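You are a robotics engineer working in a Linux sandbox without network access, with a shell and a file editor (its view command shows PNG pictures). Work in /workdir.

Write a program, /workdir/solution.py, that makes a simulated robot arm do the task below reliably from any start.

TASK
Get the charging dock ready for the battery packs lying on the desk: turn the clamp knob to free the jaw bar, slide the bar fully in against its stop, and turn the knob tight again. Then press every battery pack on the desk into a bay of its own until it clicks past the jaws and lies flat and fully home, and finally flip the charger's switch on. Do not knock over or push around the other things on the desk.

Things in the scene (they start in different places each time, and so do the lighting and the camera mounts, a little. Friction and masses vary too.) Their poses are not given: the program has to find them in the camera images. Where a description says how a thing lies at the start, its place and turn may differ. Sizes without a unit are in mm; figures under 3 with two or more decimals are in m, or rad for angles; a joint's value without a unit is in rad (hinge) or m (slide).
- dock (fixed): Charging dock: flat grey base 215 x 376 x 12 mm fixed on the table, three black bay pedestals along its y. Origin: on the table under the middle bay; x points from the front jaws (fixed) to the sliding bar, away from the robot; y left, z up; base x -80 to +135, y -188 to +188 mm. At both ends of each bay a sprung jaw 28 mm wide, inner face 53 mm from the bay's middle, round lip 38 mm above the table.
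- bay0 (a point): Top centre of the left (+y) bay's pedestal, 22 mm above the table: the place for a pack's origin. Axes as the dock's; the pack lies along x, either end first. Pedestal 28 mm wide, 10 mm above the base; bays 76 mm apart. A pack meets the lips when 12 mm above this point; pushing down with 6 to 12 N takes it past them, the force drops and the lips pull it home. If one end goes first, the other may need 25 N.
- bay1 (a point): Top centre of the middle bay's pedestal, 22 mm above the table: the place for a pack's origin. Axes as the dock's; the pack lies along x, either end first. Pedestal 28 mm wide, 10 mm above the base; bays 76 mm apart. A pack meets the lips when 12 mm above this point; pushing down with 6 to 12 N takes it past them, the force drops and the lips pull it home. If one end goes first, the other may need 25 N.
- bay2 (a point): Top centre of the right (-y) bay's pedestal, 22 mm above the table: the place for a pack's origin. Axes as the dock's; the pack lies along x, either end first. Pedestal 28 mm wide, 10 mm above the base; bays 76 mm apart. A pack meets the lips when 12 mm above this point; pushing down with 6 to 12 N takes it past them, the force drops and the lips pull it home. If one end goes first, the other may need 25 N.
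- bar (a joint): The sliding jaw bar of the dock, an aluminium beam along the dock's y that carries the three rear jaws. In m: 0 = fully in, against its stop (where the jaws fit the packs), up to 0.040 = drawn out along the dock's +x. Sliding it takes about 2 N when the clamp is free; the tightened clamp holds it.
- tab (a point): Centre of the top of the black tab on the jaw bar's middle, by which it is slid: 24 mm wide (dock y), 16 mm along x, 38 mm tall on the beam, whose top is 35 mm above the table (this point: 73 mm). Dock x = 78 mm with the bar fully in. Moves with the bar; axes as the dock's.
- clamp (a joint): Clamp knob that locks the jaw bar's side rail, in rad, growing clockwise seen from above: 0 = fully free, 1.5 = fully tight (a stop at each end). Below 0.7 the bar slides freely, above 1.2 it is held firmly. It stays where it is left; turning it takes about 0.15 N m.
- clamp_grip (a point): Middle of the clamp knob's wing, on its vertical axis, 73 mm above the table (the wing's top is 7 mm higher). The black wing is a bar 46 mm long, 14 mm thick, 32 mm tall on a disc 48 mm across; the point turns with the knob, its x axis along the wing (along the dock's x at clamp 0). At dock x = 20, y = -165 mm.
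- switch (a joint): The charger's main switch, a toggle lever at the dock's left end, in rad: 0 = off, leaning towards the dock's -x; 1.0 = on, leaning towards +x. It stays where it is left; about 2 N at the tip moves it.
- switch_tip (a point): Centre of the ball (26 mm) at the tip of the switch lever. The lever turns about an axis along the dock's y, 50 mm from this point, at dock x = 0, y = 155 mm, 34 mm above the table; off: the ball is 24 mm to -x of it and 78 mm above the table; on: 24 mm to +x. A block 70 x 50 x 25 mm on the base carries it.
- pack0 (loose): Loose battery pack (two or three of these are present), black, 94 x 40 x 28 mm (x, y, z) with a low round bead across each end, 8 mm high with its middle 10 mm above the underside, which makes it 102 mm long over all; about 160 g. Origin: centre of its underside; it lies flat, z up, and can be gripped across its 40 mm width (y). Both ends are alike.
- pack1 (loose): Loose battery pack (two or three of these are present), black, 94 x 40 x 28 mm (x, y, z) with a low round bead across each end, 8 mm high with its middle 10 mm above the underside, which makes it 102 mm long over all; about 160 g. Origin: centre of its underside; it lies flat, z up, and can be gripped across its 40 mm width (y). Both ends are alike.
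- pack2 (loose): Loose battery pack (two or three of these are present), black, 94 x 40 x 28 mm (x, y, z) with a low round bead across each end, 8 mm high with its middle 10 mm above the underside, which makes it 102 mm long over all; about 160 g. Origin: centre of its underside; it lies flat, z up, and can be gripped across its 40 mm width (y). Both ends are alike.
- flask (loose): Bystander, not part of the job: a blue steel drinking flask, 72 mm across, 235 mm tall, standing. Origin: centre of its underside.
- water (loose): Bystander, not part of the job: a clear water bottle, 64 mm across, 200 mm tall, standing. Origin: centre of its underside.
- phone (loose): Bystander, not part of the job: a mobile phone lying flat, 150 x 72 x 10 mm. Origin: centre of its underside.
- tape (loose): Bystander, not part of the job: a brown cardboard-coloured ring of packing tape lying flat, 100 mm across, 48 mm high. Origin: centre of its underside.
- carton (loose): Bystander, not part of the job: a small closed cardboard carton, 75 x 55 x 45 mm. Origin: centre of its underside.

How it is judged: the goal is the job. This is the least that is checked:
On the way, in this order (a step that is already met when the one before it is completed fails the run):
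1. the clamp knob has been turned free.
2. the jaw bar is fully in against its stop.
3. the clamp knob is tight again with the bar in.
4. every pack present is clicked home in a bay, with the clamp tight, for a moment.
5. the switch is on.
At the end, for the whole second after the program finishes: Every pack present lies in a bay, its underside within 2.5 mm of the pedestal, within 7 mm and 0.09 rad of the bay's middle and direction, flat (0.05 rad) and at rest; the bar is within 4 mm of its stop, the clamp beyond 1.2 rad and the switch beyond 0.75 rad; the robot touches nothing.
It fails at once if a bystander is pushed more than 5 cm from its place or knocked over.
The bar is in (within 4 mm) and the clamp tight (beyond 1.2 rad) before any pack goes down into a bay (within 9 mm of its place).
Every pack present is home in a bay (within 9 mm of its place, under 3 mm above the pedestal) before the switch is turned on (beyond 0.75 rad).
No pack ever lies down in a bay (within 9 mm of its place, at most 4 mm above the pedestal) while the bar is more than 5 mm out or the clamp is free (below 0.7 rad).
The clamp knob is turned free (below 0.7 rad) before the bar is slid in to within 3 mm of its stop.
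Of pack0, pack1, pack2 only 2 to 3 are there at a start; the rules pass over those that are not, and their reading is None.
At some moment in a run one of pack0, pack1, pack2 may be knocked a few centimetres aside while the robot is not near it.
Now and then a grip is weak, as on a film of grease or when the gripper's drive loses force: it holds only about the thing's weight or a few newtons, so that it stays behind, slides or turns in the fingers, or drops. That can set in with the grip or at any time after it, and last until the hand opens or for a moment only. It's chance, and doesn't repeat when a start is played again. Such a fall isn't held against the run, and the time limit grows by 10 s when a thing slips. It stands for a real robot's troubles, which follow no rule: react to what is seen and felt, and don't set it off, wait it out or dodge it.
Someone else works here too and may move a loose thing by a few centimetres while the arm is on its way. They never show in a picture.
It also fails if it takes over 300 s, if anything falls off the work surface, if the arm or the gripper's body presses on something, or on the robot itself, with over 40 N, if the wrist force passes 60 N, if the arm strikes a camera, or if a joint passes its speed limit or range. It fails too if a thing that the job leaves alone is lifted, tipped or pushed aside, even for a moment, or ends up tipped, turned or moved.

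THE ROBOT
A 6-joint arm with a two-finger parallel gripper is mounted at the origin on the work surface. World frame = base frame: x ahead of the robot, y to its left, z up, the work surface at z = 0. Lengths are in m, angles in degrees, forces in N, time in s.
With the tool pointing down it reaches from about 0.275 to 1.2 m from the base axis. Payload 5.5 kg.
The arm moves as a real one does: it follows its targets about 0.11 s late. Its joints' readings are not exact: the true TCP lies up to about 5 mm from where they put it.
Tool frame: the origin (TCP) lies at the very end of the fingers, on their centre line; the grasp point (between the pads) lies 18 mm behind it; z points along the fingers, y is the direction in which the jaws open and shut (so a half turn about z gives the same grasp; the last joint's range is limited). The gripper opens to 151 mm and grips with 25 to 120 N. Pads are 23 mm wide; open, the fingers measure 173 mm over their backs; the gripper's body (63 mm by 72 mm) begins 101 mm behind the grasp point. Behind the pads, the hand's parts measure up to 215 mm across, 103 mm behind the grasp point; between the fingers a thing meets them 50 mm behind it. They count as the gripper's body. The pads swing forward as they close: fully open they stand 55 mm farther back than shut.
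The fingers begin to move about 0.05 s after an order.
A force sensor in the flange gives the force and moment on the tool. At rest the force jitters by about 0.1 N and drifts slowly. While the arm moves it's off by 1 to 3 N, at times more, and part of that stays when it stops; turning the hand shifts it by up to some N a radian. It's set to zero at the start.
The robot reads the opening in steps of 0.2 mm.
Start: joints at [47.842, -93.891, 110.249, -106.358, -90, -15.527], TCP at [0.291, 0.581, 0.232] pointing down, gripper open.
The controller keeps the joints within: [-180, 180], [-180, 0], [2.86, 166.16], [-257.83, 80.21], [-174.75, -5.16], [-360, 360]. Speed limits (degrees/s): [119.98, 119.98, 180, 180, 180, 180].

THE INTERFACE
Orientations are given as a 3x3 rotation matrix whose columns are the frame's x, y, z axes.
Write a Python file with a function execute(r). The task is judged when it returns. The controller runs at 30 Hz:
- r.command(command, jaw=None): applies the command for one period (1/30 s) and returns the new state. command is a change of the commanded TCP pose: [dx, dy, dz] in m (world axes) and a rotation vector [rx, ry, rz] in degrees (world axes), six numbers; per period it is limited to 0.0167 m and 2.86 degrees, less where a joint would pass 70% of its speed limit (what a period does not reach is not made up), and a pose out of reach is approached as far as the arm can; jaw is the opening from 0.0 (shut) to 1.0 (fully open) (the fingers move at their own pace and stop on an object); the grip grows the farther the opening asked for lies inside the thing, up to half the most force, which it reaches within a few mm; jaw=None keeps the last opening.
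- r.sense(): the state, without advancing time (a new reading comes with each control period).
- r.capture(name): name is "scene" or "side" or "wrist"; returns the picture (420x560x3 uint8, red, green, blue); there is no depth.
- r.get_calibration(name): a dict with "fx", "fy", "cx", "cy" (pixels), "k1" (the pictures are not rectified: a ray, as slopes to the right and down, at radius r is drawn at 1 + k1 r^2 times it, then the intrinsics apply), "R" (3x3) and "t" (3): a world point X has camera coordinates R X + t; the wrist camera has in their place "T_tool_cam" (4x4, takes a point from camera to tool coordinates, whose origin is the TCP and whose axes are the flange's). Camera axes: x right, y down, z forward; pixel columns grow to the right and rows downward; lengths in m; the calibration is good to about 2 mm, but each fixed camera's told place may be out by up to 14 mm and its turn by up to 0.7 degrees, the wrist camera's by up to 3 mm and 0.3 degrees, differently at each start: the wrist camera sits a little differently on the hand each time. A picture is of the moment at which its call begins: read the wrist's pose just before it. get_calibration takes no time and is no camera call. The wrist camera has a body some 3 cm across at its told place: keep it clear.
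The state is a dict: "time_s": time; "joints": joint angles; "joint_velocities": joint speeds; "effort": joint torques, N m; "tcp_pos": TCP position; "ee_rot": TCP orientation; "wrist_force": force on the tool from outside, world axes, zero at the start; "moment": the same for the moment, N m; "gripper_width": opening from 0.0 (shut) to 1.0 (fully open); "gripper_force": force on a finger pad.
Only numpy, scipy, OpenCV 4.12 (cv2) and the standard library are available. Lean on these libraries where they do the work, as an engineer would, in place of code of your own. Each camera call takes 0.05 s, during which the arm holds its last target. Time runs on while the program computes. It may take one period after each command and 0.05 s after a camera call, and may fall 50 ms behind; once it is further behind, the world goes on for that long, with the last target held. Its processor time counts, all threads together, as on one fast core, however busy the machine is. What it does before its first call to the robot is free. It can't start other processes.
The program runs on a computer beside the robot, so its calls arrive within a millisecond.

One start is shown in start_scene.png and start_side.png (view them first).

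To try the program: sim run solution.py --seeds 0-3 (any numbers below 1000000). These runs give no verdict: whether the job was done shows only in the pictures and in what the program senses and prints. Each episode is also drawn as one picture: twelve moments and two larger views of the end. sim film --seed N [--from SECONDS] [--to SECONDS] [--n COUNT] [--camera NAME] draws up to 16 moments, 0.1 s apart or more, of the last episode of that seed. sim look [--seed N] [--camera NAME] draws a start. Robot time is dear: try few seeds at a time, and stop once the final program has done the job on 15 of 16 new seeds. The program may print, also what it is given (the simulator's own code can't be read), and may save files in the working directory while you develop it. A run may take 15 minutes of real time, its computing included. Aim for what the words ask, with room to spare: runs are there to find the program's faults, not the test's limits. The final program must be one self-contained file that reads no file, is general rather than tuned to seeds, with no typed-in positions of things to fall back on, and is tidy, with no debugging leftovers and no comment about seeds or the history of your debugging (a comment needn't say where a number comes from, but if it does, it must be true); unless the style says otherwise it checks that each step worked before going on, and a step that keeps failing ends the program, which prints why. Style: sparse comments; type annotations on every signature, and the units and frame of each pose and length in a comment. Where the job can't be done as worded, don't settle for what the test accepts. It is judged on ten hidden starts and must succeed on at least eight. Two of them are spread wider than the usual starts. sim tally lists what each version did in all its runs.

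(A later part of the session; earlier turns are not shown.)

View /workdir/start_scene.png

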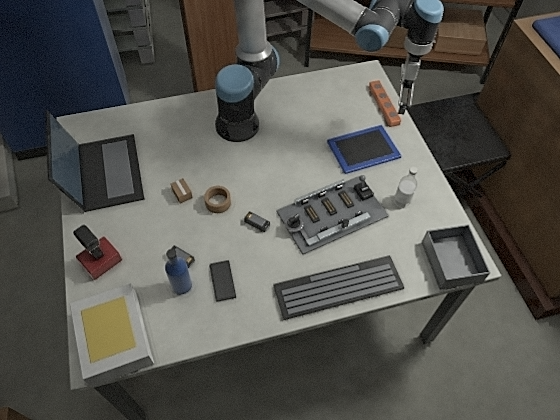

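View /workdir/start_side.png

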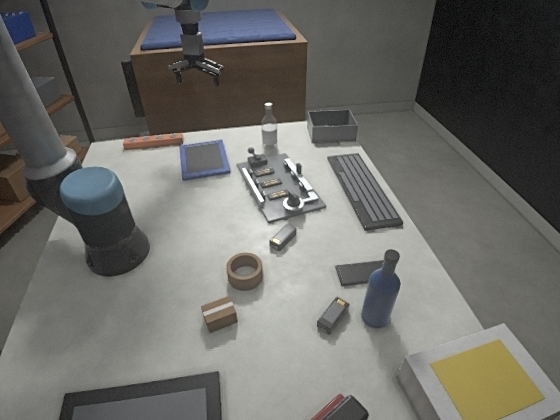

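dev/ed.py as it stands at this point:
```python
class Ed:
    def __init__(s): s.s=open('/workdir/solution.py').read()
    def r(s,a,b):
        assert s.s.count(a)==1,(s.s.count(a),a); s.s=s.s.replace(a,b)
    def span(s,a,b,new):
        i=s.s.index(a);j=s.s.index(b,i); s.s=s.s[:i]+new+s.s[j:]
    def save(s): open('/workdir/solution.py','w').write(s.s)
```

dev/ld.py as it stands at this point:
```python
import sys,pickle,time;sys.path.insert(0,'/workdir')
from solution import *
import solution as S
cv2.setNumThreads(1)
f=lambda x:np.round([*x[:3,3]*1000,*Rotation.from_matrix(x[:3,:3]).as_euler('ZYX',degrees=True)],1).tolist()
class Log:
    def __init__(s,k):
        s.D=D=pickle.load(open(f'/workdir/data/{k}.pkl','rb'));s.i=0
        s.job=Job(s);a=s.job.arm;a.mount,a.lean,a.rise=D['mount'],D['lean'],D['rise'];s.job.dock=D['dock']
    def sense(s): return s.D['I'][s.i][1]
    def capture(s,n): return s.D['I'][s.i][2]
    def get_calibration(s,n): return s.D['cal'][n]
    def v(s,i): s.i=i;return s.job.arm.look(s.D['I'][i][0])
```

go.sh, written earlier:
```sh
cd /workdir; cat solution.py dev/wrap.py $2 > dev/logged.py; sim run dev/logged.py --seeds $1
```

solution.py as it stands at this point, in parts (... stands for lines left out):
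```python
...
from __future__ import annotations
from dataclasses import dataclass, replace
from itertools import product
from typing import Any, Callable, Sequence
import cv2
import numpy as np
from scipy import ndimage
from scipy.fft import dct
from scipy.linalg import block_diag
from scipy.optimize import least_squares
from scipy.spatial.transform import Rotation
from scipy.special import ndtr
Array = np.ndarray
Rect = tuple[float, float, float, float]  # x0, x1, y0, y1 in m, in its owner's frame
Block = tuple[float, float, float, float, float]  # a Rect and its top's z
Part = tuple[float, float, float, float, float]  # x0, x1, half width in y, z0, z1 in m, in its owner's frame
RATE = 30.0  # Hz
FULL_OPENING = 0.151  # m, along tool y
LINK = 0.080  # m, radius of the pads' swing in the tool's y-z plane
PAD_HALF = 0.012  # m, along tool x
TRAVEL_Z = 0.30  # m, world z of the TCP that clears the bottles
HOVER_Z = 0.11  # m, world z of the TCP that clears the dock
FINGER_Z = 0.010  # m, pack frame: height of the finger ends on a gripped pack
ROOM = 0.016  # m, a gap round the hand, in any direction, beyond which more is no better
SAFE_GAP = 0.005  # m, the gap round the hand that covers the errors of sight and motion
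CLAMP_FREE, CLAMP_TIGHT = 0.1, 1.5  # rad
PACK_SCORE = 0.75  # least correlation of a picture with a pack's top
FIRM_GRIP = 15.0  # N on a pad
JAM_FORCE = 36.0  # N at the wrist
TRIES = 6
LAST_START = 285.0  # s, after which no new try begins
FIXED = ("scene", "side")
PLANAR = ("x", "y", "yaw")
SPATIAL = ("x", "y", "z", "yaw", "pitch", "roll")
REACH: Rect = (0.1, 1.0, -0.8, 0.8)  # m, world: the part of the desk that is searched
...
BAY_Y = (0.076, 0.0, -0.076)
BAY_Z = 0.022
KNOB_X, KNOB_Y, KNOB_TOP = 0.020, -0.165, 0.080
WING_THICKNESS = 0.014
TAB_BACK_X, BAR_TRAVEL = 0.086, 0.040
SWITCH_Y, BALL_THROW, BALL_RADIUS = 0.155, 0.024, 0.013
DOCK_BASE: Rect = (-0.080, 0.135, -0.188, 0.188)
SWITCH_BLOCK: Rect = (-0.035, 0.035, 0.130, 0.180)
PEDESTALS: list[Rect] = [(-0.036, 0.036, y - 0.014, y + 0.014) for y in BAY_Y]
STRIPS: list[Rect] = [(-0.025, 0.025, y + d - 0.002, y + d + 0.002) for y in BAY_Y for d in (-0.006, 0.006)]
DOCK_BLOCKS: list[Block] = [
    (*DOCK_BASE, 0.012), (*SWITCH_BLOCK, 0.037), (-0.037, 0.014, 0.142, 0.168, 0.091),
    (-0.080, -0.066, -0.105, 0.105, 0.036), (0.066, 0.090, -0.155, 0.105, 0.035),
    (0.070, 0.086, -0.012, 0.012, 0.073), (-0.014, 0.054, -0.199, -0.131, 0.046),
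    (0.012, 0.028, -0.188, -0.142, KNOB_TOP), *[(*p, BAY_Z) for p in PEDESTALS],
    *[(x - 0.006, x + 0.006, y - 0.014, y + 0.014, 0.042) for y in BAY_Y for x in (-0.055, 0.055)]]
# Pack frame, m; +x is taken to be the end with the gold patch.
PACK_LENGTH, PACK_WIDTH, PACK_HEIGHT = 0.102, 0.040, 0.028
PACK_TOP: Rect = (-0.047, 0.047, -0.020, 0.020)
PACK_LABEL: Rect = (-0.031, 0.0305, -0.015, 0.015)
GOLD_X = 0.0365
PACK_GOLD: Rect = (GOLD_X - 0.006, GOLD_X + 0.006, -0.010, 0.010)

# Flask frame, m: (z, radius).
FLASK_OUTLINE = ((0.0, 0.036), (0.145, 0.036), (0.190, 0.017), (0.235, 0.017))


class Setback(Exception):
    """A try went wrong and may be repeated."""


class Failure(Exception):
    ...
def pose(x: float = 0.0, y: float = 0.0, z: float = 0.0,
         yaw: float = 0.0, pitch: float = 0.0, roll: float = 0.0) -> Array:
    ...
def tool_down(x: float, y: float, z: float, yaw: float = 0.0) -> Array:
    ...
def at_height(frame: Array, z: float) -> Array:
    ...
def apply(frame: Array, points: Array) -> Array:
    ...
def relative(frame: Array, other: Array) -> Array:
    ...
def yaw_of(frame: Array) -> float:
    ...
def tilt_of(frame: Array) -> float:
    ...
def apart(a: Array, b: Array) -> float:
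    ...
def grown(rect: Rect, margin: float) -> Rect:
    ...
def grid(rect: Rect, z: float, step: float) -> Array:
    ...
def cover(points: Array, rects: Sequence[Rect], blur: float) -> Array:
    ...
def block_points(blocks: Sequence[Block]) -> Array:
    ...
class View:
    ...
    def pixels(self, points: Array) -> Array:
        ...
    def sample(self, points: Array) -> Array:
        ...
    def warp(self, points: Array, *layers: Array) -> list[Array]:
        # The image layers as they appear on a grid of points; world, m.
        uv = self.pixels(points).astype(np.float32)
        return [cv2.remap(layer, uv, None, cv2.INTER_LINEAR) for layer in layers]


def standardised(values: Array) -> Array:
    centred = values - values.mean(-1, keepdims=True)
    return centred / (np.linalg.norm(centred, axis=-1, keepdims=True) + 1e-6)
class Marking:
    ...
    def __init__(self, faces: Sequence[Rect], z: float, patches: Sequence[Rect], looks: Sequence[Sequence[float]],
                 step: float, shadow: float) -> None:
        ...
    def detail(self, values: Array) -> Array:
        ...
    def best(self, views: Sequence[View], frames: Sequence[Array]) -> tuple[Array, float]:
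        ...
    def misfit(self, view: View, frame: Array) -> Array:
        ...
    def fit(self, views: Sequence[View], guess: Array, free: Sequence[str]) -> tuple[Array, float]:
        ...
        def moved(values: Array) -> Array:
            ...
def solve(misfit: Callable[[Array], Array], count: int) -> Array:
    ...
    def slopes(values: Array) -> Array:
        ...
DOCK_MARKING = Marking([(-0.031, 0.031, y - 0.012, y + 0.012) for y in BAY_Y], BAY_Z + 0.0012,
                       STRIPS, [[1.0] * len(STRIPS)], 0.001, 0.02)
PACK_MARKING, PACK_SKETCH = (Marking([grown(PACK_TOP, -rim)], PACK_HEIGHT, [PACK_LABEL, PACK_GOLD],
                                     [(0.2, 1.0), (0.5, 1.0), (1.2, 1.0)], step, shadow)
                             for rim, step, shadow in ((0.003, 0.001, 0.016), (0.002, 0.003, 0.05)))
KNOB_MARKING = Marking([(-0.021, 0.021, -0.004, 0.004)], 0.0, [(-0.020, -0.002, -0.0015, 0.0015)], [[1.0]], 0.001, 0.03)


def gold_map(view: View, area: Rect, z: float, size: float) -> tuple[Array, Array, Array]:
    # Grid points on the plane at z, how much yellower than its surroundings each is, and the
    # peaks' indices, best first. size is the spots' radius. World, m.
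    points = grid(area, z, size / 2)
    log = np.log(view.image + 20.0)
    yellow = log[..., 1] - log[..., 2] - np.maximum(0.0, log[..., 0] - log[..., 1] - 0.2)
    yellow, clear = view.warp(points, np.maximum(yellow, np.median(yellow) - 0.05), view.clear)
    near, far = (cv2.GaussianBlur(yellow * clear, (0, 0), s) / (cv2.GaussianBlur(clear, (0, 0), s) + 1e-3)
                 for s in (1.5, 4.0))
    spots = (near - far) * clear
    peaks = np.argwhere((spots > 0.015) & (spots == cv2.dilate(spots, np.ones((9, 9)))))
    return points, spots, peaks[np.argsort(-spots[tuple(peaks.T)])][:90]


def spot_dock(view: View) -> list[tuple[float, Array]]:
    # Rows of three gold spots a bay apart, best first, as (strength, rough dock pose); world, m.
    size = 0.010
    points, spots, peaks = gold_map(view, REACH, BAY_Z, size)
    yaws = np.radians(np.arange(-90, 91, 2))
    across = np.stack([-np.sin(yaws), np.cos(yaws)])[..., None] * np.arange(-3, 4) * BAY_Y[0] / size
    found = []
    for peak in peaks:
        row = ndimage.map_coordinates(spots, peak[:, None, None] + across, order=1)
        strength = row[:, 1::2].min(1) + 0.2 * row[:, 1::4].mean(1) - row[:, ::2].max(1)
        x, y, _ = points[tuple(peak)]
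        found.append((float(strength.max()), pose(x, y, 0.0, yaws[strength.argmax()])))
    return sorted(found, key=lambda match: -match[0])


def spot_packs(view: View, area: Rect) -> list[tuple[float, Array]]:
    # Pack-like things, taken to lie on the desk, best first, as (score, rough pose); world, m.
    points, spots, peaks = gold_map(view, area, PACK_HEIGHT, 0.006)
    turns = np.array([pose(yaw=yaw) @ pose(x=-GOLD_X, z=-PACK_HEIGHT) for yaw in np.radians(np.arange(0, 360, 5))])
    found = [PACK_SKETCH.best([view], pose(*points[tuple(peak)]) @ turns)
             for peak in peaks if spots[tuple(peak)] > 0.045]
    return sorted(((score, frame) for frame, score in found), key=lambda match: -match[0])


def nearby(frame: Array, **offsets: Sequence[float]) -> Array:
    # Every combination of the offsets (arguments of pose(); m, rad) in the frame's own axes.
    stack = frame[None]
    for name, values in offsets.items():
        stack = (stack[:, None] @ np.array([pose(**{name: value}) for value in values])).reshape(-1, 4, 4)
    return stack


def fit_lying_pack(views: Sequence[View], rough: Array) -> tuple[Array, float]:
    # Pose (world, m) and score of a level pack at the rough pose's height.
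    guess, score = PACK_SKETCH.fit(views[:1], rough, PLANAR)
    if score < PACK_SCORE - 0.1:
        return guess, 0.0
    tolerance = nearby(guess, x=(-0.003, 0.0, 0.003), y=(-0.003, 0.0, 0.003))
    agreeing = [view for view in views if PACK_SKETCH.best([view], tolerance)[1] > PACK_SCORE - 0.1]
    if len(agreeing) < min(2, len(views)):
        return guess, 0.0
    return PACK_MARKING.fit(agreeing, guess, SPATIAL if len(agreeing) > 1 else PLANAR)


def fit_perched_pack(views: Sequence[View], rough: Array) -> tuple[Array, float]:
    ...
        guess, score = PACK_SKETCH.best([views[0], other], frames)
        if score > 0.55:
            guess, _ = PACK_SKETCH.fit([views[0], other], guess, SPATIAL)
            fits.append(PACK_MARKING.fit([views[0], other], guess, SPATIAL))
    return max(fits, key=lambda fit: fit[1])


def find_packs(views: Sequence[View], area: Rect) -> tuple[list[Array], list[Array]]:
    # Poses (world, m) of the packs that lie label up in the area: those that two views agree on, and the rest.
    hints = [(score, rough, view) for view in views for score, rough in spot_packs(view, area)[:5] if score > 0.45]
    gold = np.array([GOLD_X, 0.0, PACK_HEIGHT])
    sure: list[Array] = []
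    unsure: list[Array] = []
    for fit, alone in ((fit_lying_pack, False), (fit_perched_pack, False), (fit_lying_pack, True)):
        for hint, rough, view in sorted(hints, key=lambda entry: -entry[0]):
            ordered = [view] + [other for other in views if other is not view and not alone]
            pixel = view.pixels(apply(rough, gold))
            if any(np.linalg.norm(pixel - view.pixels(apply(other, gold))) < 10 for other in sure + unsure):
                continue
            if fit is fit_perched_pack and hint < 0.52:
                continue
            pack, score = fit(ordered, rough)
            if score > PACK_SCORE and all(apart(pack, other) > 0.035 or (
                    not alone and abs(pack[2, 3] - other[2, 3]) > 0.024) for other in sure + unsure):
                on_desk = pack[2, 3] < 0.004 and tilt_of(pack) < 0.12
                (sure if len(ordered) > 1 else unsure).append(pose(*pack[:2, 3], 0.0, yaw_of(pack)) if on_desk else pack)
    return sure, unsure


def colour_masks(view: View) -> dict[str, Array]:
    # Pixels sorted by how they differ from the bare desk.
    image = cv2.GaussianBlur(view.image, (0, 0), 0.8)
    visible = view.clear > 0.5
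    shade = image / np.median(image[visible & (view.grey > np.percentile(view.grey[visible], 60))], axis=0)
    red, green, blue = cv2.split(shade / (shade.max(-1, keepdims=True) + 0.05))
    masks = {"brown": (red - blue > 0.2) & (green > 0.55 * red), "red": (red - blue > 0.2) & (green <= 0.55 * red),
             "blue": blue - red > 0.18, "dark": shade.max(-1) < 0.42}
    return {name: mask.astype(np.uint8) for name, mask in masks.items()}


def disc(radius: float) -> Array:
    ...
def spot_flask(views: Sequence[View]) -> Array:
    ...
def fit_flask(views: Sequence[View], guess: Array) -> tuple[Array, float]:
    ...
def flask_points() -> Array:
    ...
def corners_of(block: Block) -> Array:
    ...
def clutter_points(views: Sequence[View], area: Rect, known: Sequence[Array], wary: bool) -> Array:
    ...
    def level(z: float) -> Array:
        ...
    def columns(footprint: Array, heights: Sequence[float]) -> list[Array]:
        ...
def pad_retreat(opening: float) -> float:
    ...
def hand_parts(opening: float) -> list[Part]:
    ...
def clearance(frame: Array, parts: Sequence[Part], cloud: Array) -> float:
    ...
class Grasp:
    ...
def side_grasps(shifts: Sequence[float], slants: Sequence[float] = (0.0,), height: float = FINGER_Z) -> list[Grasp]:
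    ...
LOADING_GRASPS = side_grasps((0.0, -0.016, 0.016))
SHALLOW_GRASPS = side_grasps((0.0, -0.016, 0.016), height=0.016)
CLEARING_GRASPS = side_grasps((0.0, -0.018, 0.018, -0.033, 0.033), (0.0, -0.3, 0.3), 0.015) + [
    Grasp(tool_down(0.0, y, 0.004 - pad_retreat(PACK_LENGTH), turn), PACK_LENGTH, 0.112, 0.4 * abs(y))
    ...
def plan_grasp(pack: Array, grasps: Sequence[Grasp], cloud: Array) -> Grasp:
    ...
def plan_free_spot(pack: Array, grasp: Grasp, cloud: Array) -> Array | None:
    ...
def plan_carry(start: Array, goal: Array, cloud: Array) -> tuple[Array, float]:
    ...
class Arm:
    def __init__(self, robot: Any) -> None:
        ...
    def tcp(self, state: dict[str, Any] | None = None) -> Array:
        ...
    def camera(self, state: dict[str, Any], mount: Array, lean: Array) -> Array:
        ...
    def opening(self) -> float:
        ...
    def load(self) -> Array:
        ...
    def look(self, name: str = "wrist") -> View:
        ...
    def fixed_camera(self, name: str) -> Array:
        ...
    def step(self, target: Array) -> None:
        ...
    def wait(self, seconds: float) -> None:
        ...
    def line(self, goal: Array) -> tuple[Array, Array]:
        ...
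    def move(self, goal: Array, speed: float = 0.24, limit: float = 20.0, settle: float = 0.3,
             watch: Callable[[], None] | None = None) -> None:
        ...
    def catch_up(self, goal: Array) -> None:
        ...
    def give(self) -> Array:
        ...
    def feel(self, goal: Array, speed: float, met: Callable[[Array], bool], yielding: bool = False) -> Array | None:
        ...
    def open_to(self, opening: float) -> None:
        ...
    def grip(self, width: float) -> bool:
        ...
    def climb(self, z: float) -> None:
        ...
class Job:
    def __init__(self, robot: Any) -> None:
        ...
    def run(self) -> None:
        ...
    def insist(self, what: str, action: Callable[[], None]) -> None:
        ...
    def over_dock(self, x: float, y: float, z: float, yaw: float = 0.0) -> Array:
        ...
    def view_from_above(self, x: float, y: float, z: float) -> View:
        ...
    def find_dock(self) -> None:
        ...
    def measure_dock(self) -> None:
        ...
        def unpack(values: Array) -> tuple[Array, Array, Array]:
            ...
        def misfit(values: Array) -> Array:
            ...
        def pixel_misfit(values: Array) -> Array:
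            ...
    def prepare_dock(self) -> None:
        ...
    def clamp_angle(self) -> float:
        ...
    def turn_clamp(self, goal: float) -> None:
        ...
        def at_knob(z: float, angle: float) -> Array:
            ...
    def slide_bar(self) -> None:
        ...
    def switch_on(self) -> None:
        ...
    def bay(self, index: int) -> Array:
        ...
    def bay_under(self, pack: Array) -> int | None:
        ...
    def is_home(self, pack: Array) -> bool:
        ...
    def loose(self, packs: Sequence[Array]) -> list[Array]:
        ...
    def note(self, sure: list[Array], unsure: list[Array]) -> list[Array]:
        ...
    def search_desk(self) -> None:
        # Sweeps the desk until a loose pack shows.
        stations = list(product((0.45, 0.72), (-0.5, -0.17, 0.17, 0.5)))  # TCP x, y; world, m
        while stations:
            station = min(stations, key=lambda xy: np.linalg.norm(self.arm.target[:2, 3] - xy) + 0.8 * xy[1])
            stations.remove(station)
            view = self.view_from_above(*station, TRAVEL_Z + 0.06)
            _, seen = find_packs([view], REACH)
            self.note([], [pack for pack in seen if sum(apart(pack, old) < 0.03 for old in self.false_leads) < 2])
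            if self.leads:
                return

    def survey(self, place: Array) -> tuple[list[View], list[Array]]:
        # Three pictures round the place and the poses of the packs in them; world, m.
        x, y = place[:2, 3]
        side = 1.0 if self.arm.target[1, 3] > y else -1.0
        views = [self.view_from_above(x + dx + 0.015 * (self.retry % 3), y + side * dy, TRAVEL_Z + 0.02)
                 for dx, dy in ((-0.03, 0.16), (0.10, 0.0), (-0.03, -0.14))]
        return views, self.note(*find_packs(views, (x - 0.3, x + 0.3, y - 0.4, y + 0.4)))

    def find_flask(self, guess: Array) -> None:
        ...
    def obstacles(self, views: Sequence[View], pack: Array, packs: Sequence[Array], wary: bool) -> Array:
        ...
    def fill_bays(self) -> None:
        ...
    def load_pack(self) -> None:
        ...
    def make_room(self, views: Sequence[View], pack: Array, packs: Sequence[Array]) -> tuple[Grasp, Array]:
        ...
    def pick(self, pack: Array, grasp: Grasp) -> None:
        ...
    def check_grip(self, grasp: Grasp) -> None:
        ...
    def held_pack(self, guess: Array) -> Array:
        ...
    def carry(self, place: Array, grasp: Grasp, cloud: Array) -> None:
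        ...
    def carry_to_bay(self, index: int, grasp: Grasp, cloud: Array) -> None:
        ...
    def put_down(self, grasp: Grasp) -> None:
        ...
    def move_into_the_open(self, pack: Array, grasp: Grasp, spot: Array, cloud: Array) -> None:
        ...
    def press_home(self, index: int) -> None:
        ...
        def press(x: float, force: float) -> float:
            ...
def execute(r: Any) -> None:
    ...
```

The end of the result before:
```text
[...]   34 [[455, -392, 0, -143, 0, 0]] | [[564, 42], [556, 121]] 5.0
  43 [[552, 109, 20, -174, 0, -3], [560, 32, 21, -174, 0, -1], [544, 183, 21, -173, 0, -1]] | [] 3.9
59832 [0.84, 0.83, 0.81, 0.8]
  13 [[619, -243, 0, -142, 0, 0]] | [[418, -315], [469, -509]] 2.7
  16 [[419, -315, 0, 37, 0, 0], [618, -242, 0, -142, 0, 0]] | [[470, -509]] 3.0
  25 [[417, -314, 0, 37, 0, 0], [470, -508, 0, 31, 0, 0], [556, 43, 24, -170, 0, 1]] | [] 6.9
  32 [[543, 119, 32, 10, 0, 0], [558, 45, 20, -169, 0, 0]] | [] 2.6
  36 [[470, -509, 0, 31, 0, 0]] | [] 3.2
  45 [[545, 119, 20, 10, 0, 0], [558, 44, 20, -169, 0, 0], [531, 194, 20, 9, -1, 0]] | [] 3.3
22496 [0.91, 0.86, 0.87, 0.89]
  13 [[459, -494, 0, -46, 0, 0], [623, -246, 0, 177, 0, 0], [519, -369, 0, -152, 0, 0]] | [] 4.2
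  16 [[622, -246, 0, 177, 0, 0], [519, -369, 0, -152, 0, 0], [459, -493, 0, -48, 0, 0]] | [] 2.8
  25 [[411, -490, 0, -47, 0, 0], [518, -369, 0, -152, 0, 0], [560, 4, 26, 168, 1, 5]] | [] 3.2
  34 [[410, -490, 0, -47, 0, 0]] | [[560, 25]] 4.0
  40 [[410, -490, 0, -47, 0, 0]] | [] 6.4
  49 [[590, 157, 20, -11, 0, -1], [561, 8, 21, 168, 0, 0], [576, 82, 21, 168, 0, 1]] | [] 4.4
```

```bash
cd /workdir/dev; python3 - <<'E'
from ed import Ed
e=Ed()
e.r('''for layer in layers]
''','''for layer in layers]

    def shows(self, pack: Array) -> bool:
        # Whether the top of a pack at this pose (world, m) is within the picture and clear of the hand.
        return bool(self.warp(apply(pack, grid(PACK_TOP, PACK_HEIGHT, 0.012)), self.clear)[0].min() > 0.5)
''')
e.span("def fit_lying_pack(","def colour_masks",'''def fit_lying_pack(views: Sequence[View], rough: Array) -> tuple[Array, int]:
    # Pose (world, m) of a pack on the desk, and the number of views that agree on it.
    guess, score = PACK_SKETCH.fit(views[:1], rough, PLANAR)
    if score < PACK_SCORE - 0.1:
        return guess, 0
    tolerance = nearby(guess, x=(-0.003, 0.0, 0.003), y=(-0.003, 0.0, 0.003))
    agreeing = [view for view in views if PACK_SKETCH.best([view], tolerance)[1] >= PACK_SCORE - 0.1]
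    pack, score = PACK_MARKING.fit(agreeing, guess, PLANAR)
    return pack, len(agreeing) if score > PACK_SCORE else 0


def fit_perched_pack(views: Sequence[View], rough: Array) -> Array | None:
    # Pose (world, m) of a pack at any height and slant, its gold on the same ray of the first view.
    eye = views[0].camera[:3, 3]
    ray = apply(rough, GOLD_CENTRE) - eye
    turns = nearby(pose(yaw=yaw_of(rough)), yaw=(-0.15, 0.0, 0.15), pitch=np.arange(-0.75, 0.8, 0.15))
    turns = turns @ pose(*-GOLD_CENTRE)
    frames = np.vstack([pose(*(eye + ray * (z - eye[2]) / ray[2])) @ turns for z in np.arange(0.024, 0.12, 0.005)])
    guesses = [(*PACK_SKETCH.best([views[0], other], frames), other) for other in views[1:]]
    for guess, score, other in sorted(guesses, key=lambda entry: -entry[1]):
        if score > 0.55 and views[0].shows(guess) and other.shows(guess):
            guess, _ = PACK_SKETCH.fit([views[0], other], guess, SPATIAL)
            pack, score = PACK_MARKING.fit([views[0], other], guess, SPATIAL)
            if score > PACK_SCORE:
                on_desk = pack[2, 3] < 0.004 and tilt_of(pack) < 0.12
                return pose(*pack[:2, 3], 0.0, yaw_of(pack)) if on_desk else pack
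    return None


def find_packs(views: Sequence[View], focus: Array | None = None) -> tuple[list[Array], list[Array]]:
    # Poses of the packs that lie label up: those that two views agree on, and the rest.
    # Near the focus, a pack need not lie flat on the desk. World, m.
    hints = [(score, rough, view) for view in views for score, rough in spot_packs(view)[:5] if score > 0.47]
    sure: list[Array] = []
    unsure: list[Array] = []
    misses = 0
    for _, rough, view in sorted(hints, key=lambda hint: -hint[0]):
        pixel = view.pixels(apply(rough, GOLD_CENTRE))
        if any(np.linalg.norm(pixel - view.pixels(apply(other, GOLD_CENTRE))) < 10 for other in sure):
            continue
        ordered = [view] + [other for other in views if other is not view]
        pack, witnesses = fit_lying_pack(ordered, rough)
        if witnesses < len(views) and misses < 3 and focus is not None and apart(rough, focus) < 0.12:
            perched = fit_perched_pack(ordered, rough)
            pack, witnesses, misses = (pack, witnesses, misses + 1) if perched is None else (perched, 2, misses)
        if witnesses > 1 and all(np.linalg.norm((pack - other)[:3, 3]) > 0.02 for other in sure):
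            sure.append(pack)
        elif witnesses == 1 and all(apart(pack, other) > 0.035 for other in unsure):
            unsure.append(pack)
    return sure, [pack for pack in unsure if all(apart(pack, other) > 0.035 for other in sure)]


''')
e.r("def spot_packs(view: View, area: Rect)","def spot_packs(view: View)")
e.r("gold_map(view, area, PACK_HEIGHT, 0.006)","gold_map(view, PACK_HEIGHT, 0.006)")
e.r("gold_map(view, REACH, BAY_Z, size)","gold_map(view, BAY_Z, size)")
e.r("def gold_map(view: View, area: Rect, z","def gold_map(view: View, z")
e.r("points = grid(area, z, size / 2)","points = grid(REACH, z, size / 2)")
e.r("pose(x=-GOLD_X, z=-PACK_HEIGHT) for yaw","pose(*-GOLD_CENTRE) for yaw")
e.span("GOLD_X = ","\n# Flask frame","PACK_GOLD: Rect = (0.0305, 0.0425, -0.010, 0.010)\nGOLD_CENTRE = np.array([0.0365, 0.0, PACK_HEIGHT])\n")
e.r("find_packs([view], REACH)","find_packs([view])")
e.r("find_packs(views, (x - 0.3, x + 0.3, y - 0.4, y + 0.4))","find_packs(views, place)")
e.save()
E
OPENBLAS_NUM_THREADS=1 python3 - <<'E'
from ld import *
for k in '29386 93148 41909 59832'.split():
    L=Log(k);print(k)
    for l in open(f'../data/{k}.txt'):
        if 'find_packs' in l:
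            n=int(l.split()[1][1:])
            if L.D['I'][n][1]['tcp_pos'][2]>.34: continue
            x,y=L.D['I'][n-1][1]['tcp_pos'][:2]-[.1,0]
            t=time.process_time();a,b=find_packs([L.v(i) for i in (n-2,n-1,n)],pose(x,y));print(' ',n,[[int(x) for x in f(p)] for p in a],'|',[[int(x) for x in f(p)[:2]] for p in b],round(time.process_time()-t,1))
E
cd ..; time sh dev/go.sh 9-12 dev/drop.py
```

```text
29386
  13 [] | [[510, -71]] 0.7
  16 [[511, -70, 0, 53, 0, 0], [476, -362, 0, 63, 0, 0]] | [[666, -162]] 0.9
  25 [[679, -187, 0, 83, 0, 0], [476, -363, 0, 64, 0, 0]] | [[519, 146]] 0.6
  34 [[474, -361, 0, 63, 0, 0]] | [[525, 157]] 0.6
  43 [[541, 291, 21, -4, 0, -1], [529, 139, 22, -3, 0, 0], [536, 214, 21, -4, 0, -2]] | [] 1.8
93148
  13 [[447, -56, 0, -68, 0, 0]] | [[450, -278]] 0.6
  16 [[447, -57, 0, -68, 0, 0], [450, -278, 0, -107, 0, 0]] | [] 1.1
  25 [[450, -278, 0, -107, 0, 0]] | [[596, 86]] 0.8
  30 [[479, -261, 0, -107, 0, 0]] | [[594, 85]] 0.6
  47 [[596, 146, 22, -178, 0, 1], [598, 70, 22, 1, 0, -1]] | [] 1.0
41909
  13 [[489, -258, 0, -162, 0, 0], [472, -176, 0, -152, 0, 0]] | [] 0.6
  16 [[488, -260, 0, -162, 0, 0], [471, -177, 0, -152, 0, 0], [452, -393, 0, -143, 0, 0]] | [] 3.6
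  25 [[453, -392, 0, -143, 0, 0], [497, -246, 0, -162, 0, 0]] | [[557, 45]] 1.2
  34 [[454, -392, 0, -143, 0, 0]] | [[564, 42], [556, 121]] 0.8
  43 [[560, 32, 21, -174, 0, -1], [544, 183, 21, -173, 0, -1], [552, 107, 22, -174, 0, -1]] | [] 1.6
59832
  13 [[617, -242, 0, -142, 0, 0]] | [[469, -509]] 0.6
  16 [[418, -315, 0, 37, 0, 0], [617, -242, 0, -142, 0, 0]] | [[470, -509]] 0.8
  25 [[417, -314, 0, 37, 0, 0], [469, -508, 0, 31, 0, 0]] | [[551, 61]] 1.5
  32 [[543, 119, 32, 10, 0, 0], [559, 44, 21, -169, 0, 1]] | [] 1.0
  36 [[469, -509, 0, 31, 0, 0]] | [] 0.6
  45 [[559, 44, 21, -169, 0, 0], [531, 194, 20, 9, -1, 0], [545, 119, 20, 10, 0, 0]] | [] 1.6
seed 9: ran (221.77 s, 8.65 s of it while the program computed)
  peaks (forces smoothed over 0.04 s; joint_speed as a share of its limit): {'wrist_N': 24.6, 'joint_speed': 0.7}; upsets: ['pack2 knocked at 43.2 s', 'pack0 was moved 22 mm at 55.2 s']
  printed:
    56 s, trying to put a pack in its bay: the pack has moved
    DROP 70.5 [63.9, -181.6, 120.4, -36.3, 0.0, 180.0]
    72 s, trying to put a pack in its bay: the pack slipped out of the fingers
    92 s, trying to put a pack in its bay: the hand met something on its way
    132 s, trying to fill the bays: 1 of 2 packs are seen to be home
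    150 s, trying to fill the bays: 1 of 2 packs are seen to be home
    167 s, trying to fill the bays: 1 of 2 packs are seen to be home
    185 s, trying to fill the bays: 1 of 2 packs are seen to be home
    202 s, trying to fill the bays: 1 of 2 packs are seen to be home
    220 s, trying to fill the bays: 1 of 2 packs are seen to be home
    Stopped: could not fill the bays: 1 of 2 packs are seen to be home.
    log 13208
seed 10: ran (186.67 s, 10.24 s of it while the program computed)
  peaks (forces smoothed over 0.04 s; joint_speed as a share of its limit): {'wrist_N': 23.54, 'joint_speed': 0.54}; upsets: ['pack1 knocked at 21.5 s']
  printed:
    DROP 60.4 [25.2, -96.1, 120.4, 1.7, 0.0, -180.0]
    62 s, trying to put a pack in its bay: the pack slipped out of the fingers
    73 s, trying to put a pack in its bay: the pack is not firmly gripped
    105 s, trying to put a pack in its bay: the pack is not firmly gripped
    DROP 118.8 [5.2, -26.6, 120.4, 9.4, 0.0, -180.0]
    120 s, trying to put a pack in its bay: the pack slipped out of the fingers
    145 s, trying to put a pack in its bay: the pack is not firmly gripped
    Done: 3 packs are home and the charger is on.
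    log 17080
seed 11: stopped at 86.03 s: the force at the wrist passed 60 N (86.03 s, 3.42 s of it while the program computed)
  peaks (forces smoothed over 0.04 s; joint_speed as a share of its limit): {'wrist_N': 60.65, 'joint_speed': 0.47}; upsets: ['pack2 knocked at 25.6 s']
  printed:
    DROP 63.3 [33.1, -154.3, 120.3, 177.7, -0.0, 180.0]
    65 s, trying to put a pack in its bay: the pack slipped out of the fingers
seed 12: ran (168.3 s, 7.67 s of it while the program computed)
  peaks (forces smoothed over 0.04 s; joint_speed as a share of its limit): {'wrist_N': 16.45, 'joint_speed': 0.56}; upsets: ['pack0 knocked at 16.7 s']
  printed:
    59 s, trying to put a pack in its bay: the pack is not firmly gripped
    DROP 74.1 [33.3, -168.0, 120.3, 31.7, 0.0, -180.0]
    75 s, trying to put a pack in its bay: the pack slipped out of the fingers
    99 s, trying to put a pack in its bay: the hand met something on its way
    113 s, trying to put a pack in its bay: the hand met something on its way
    124 s, trying to put a pack in its bay: the pack is not firmly gripped
    138 s, trying to put a pack in its bay: the hand met something on its way
    152 s, trying to put a pack in its bay: the hand met something on its way
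    167 s, trying to put a pack in its bay: the hand met something on its way
    Stopped: could not put a pack in its bay: the hand met something on its way.
    log 12116
seed 9 drawn, picture: /workdir/pics/film_26_9.png
seed 10 drawn, picture: /workdir/pics/film_26_10.png
seed 11 drawn, picture: /workdir/pics/film_26_11.png
seed 12 drawn, picture: /workdir/pics/film_26_12.png
4 run

real	6m32.490s
user	0m0.062s
sys	0m0.014s
```

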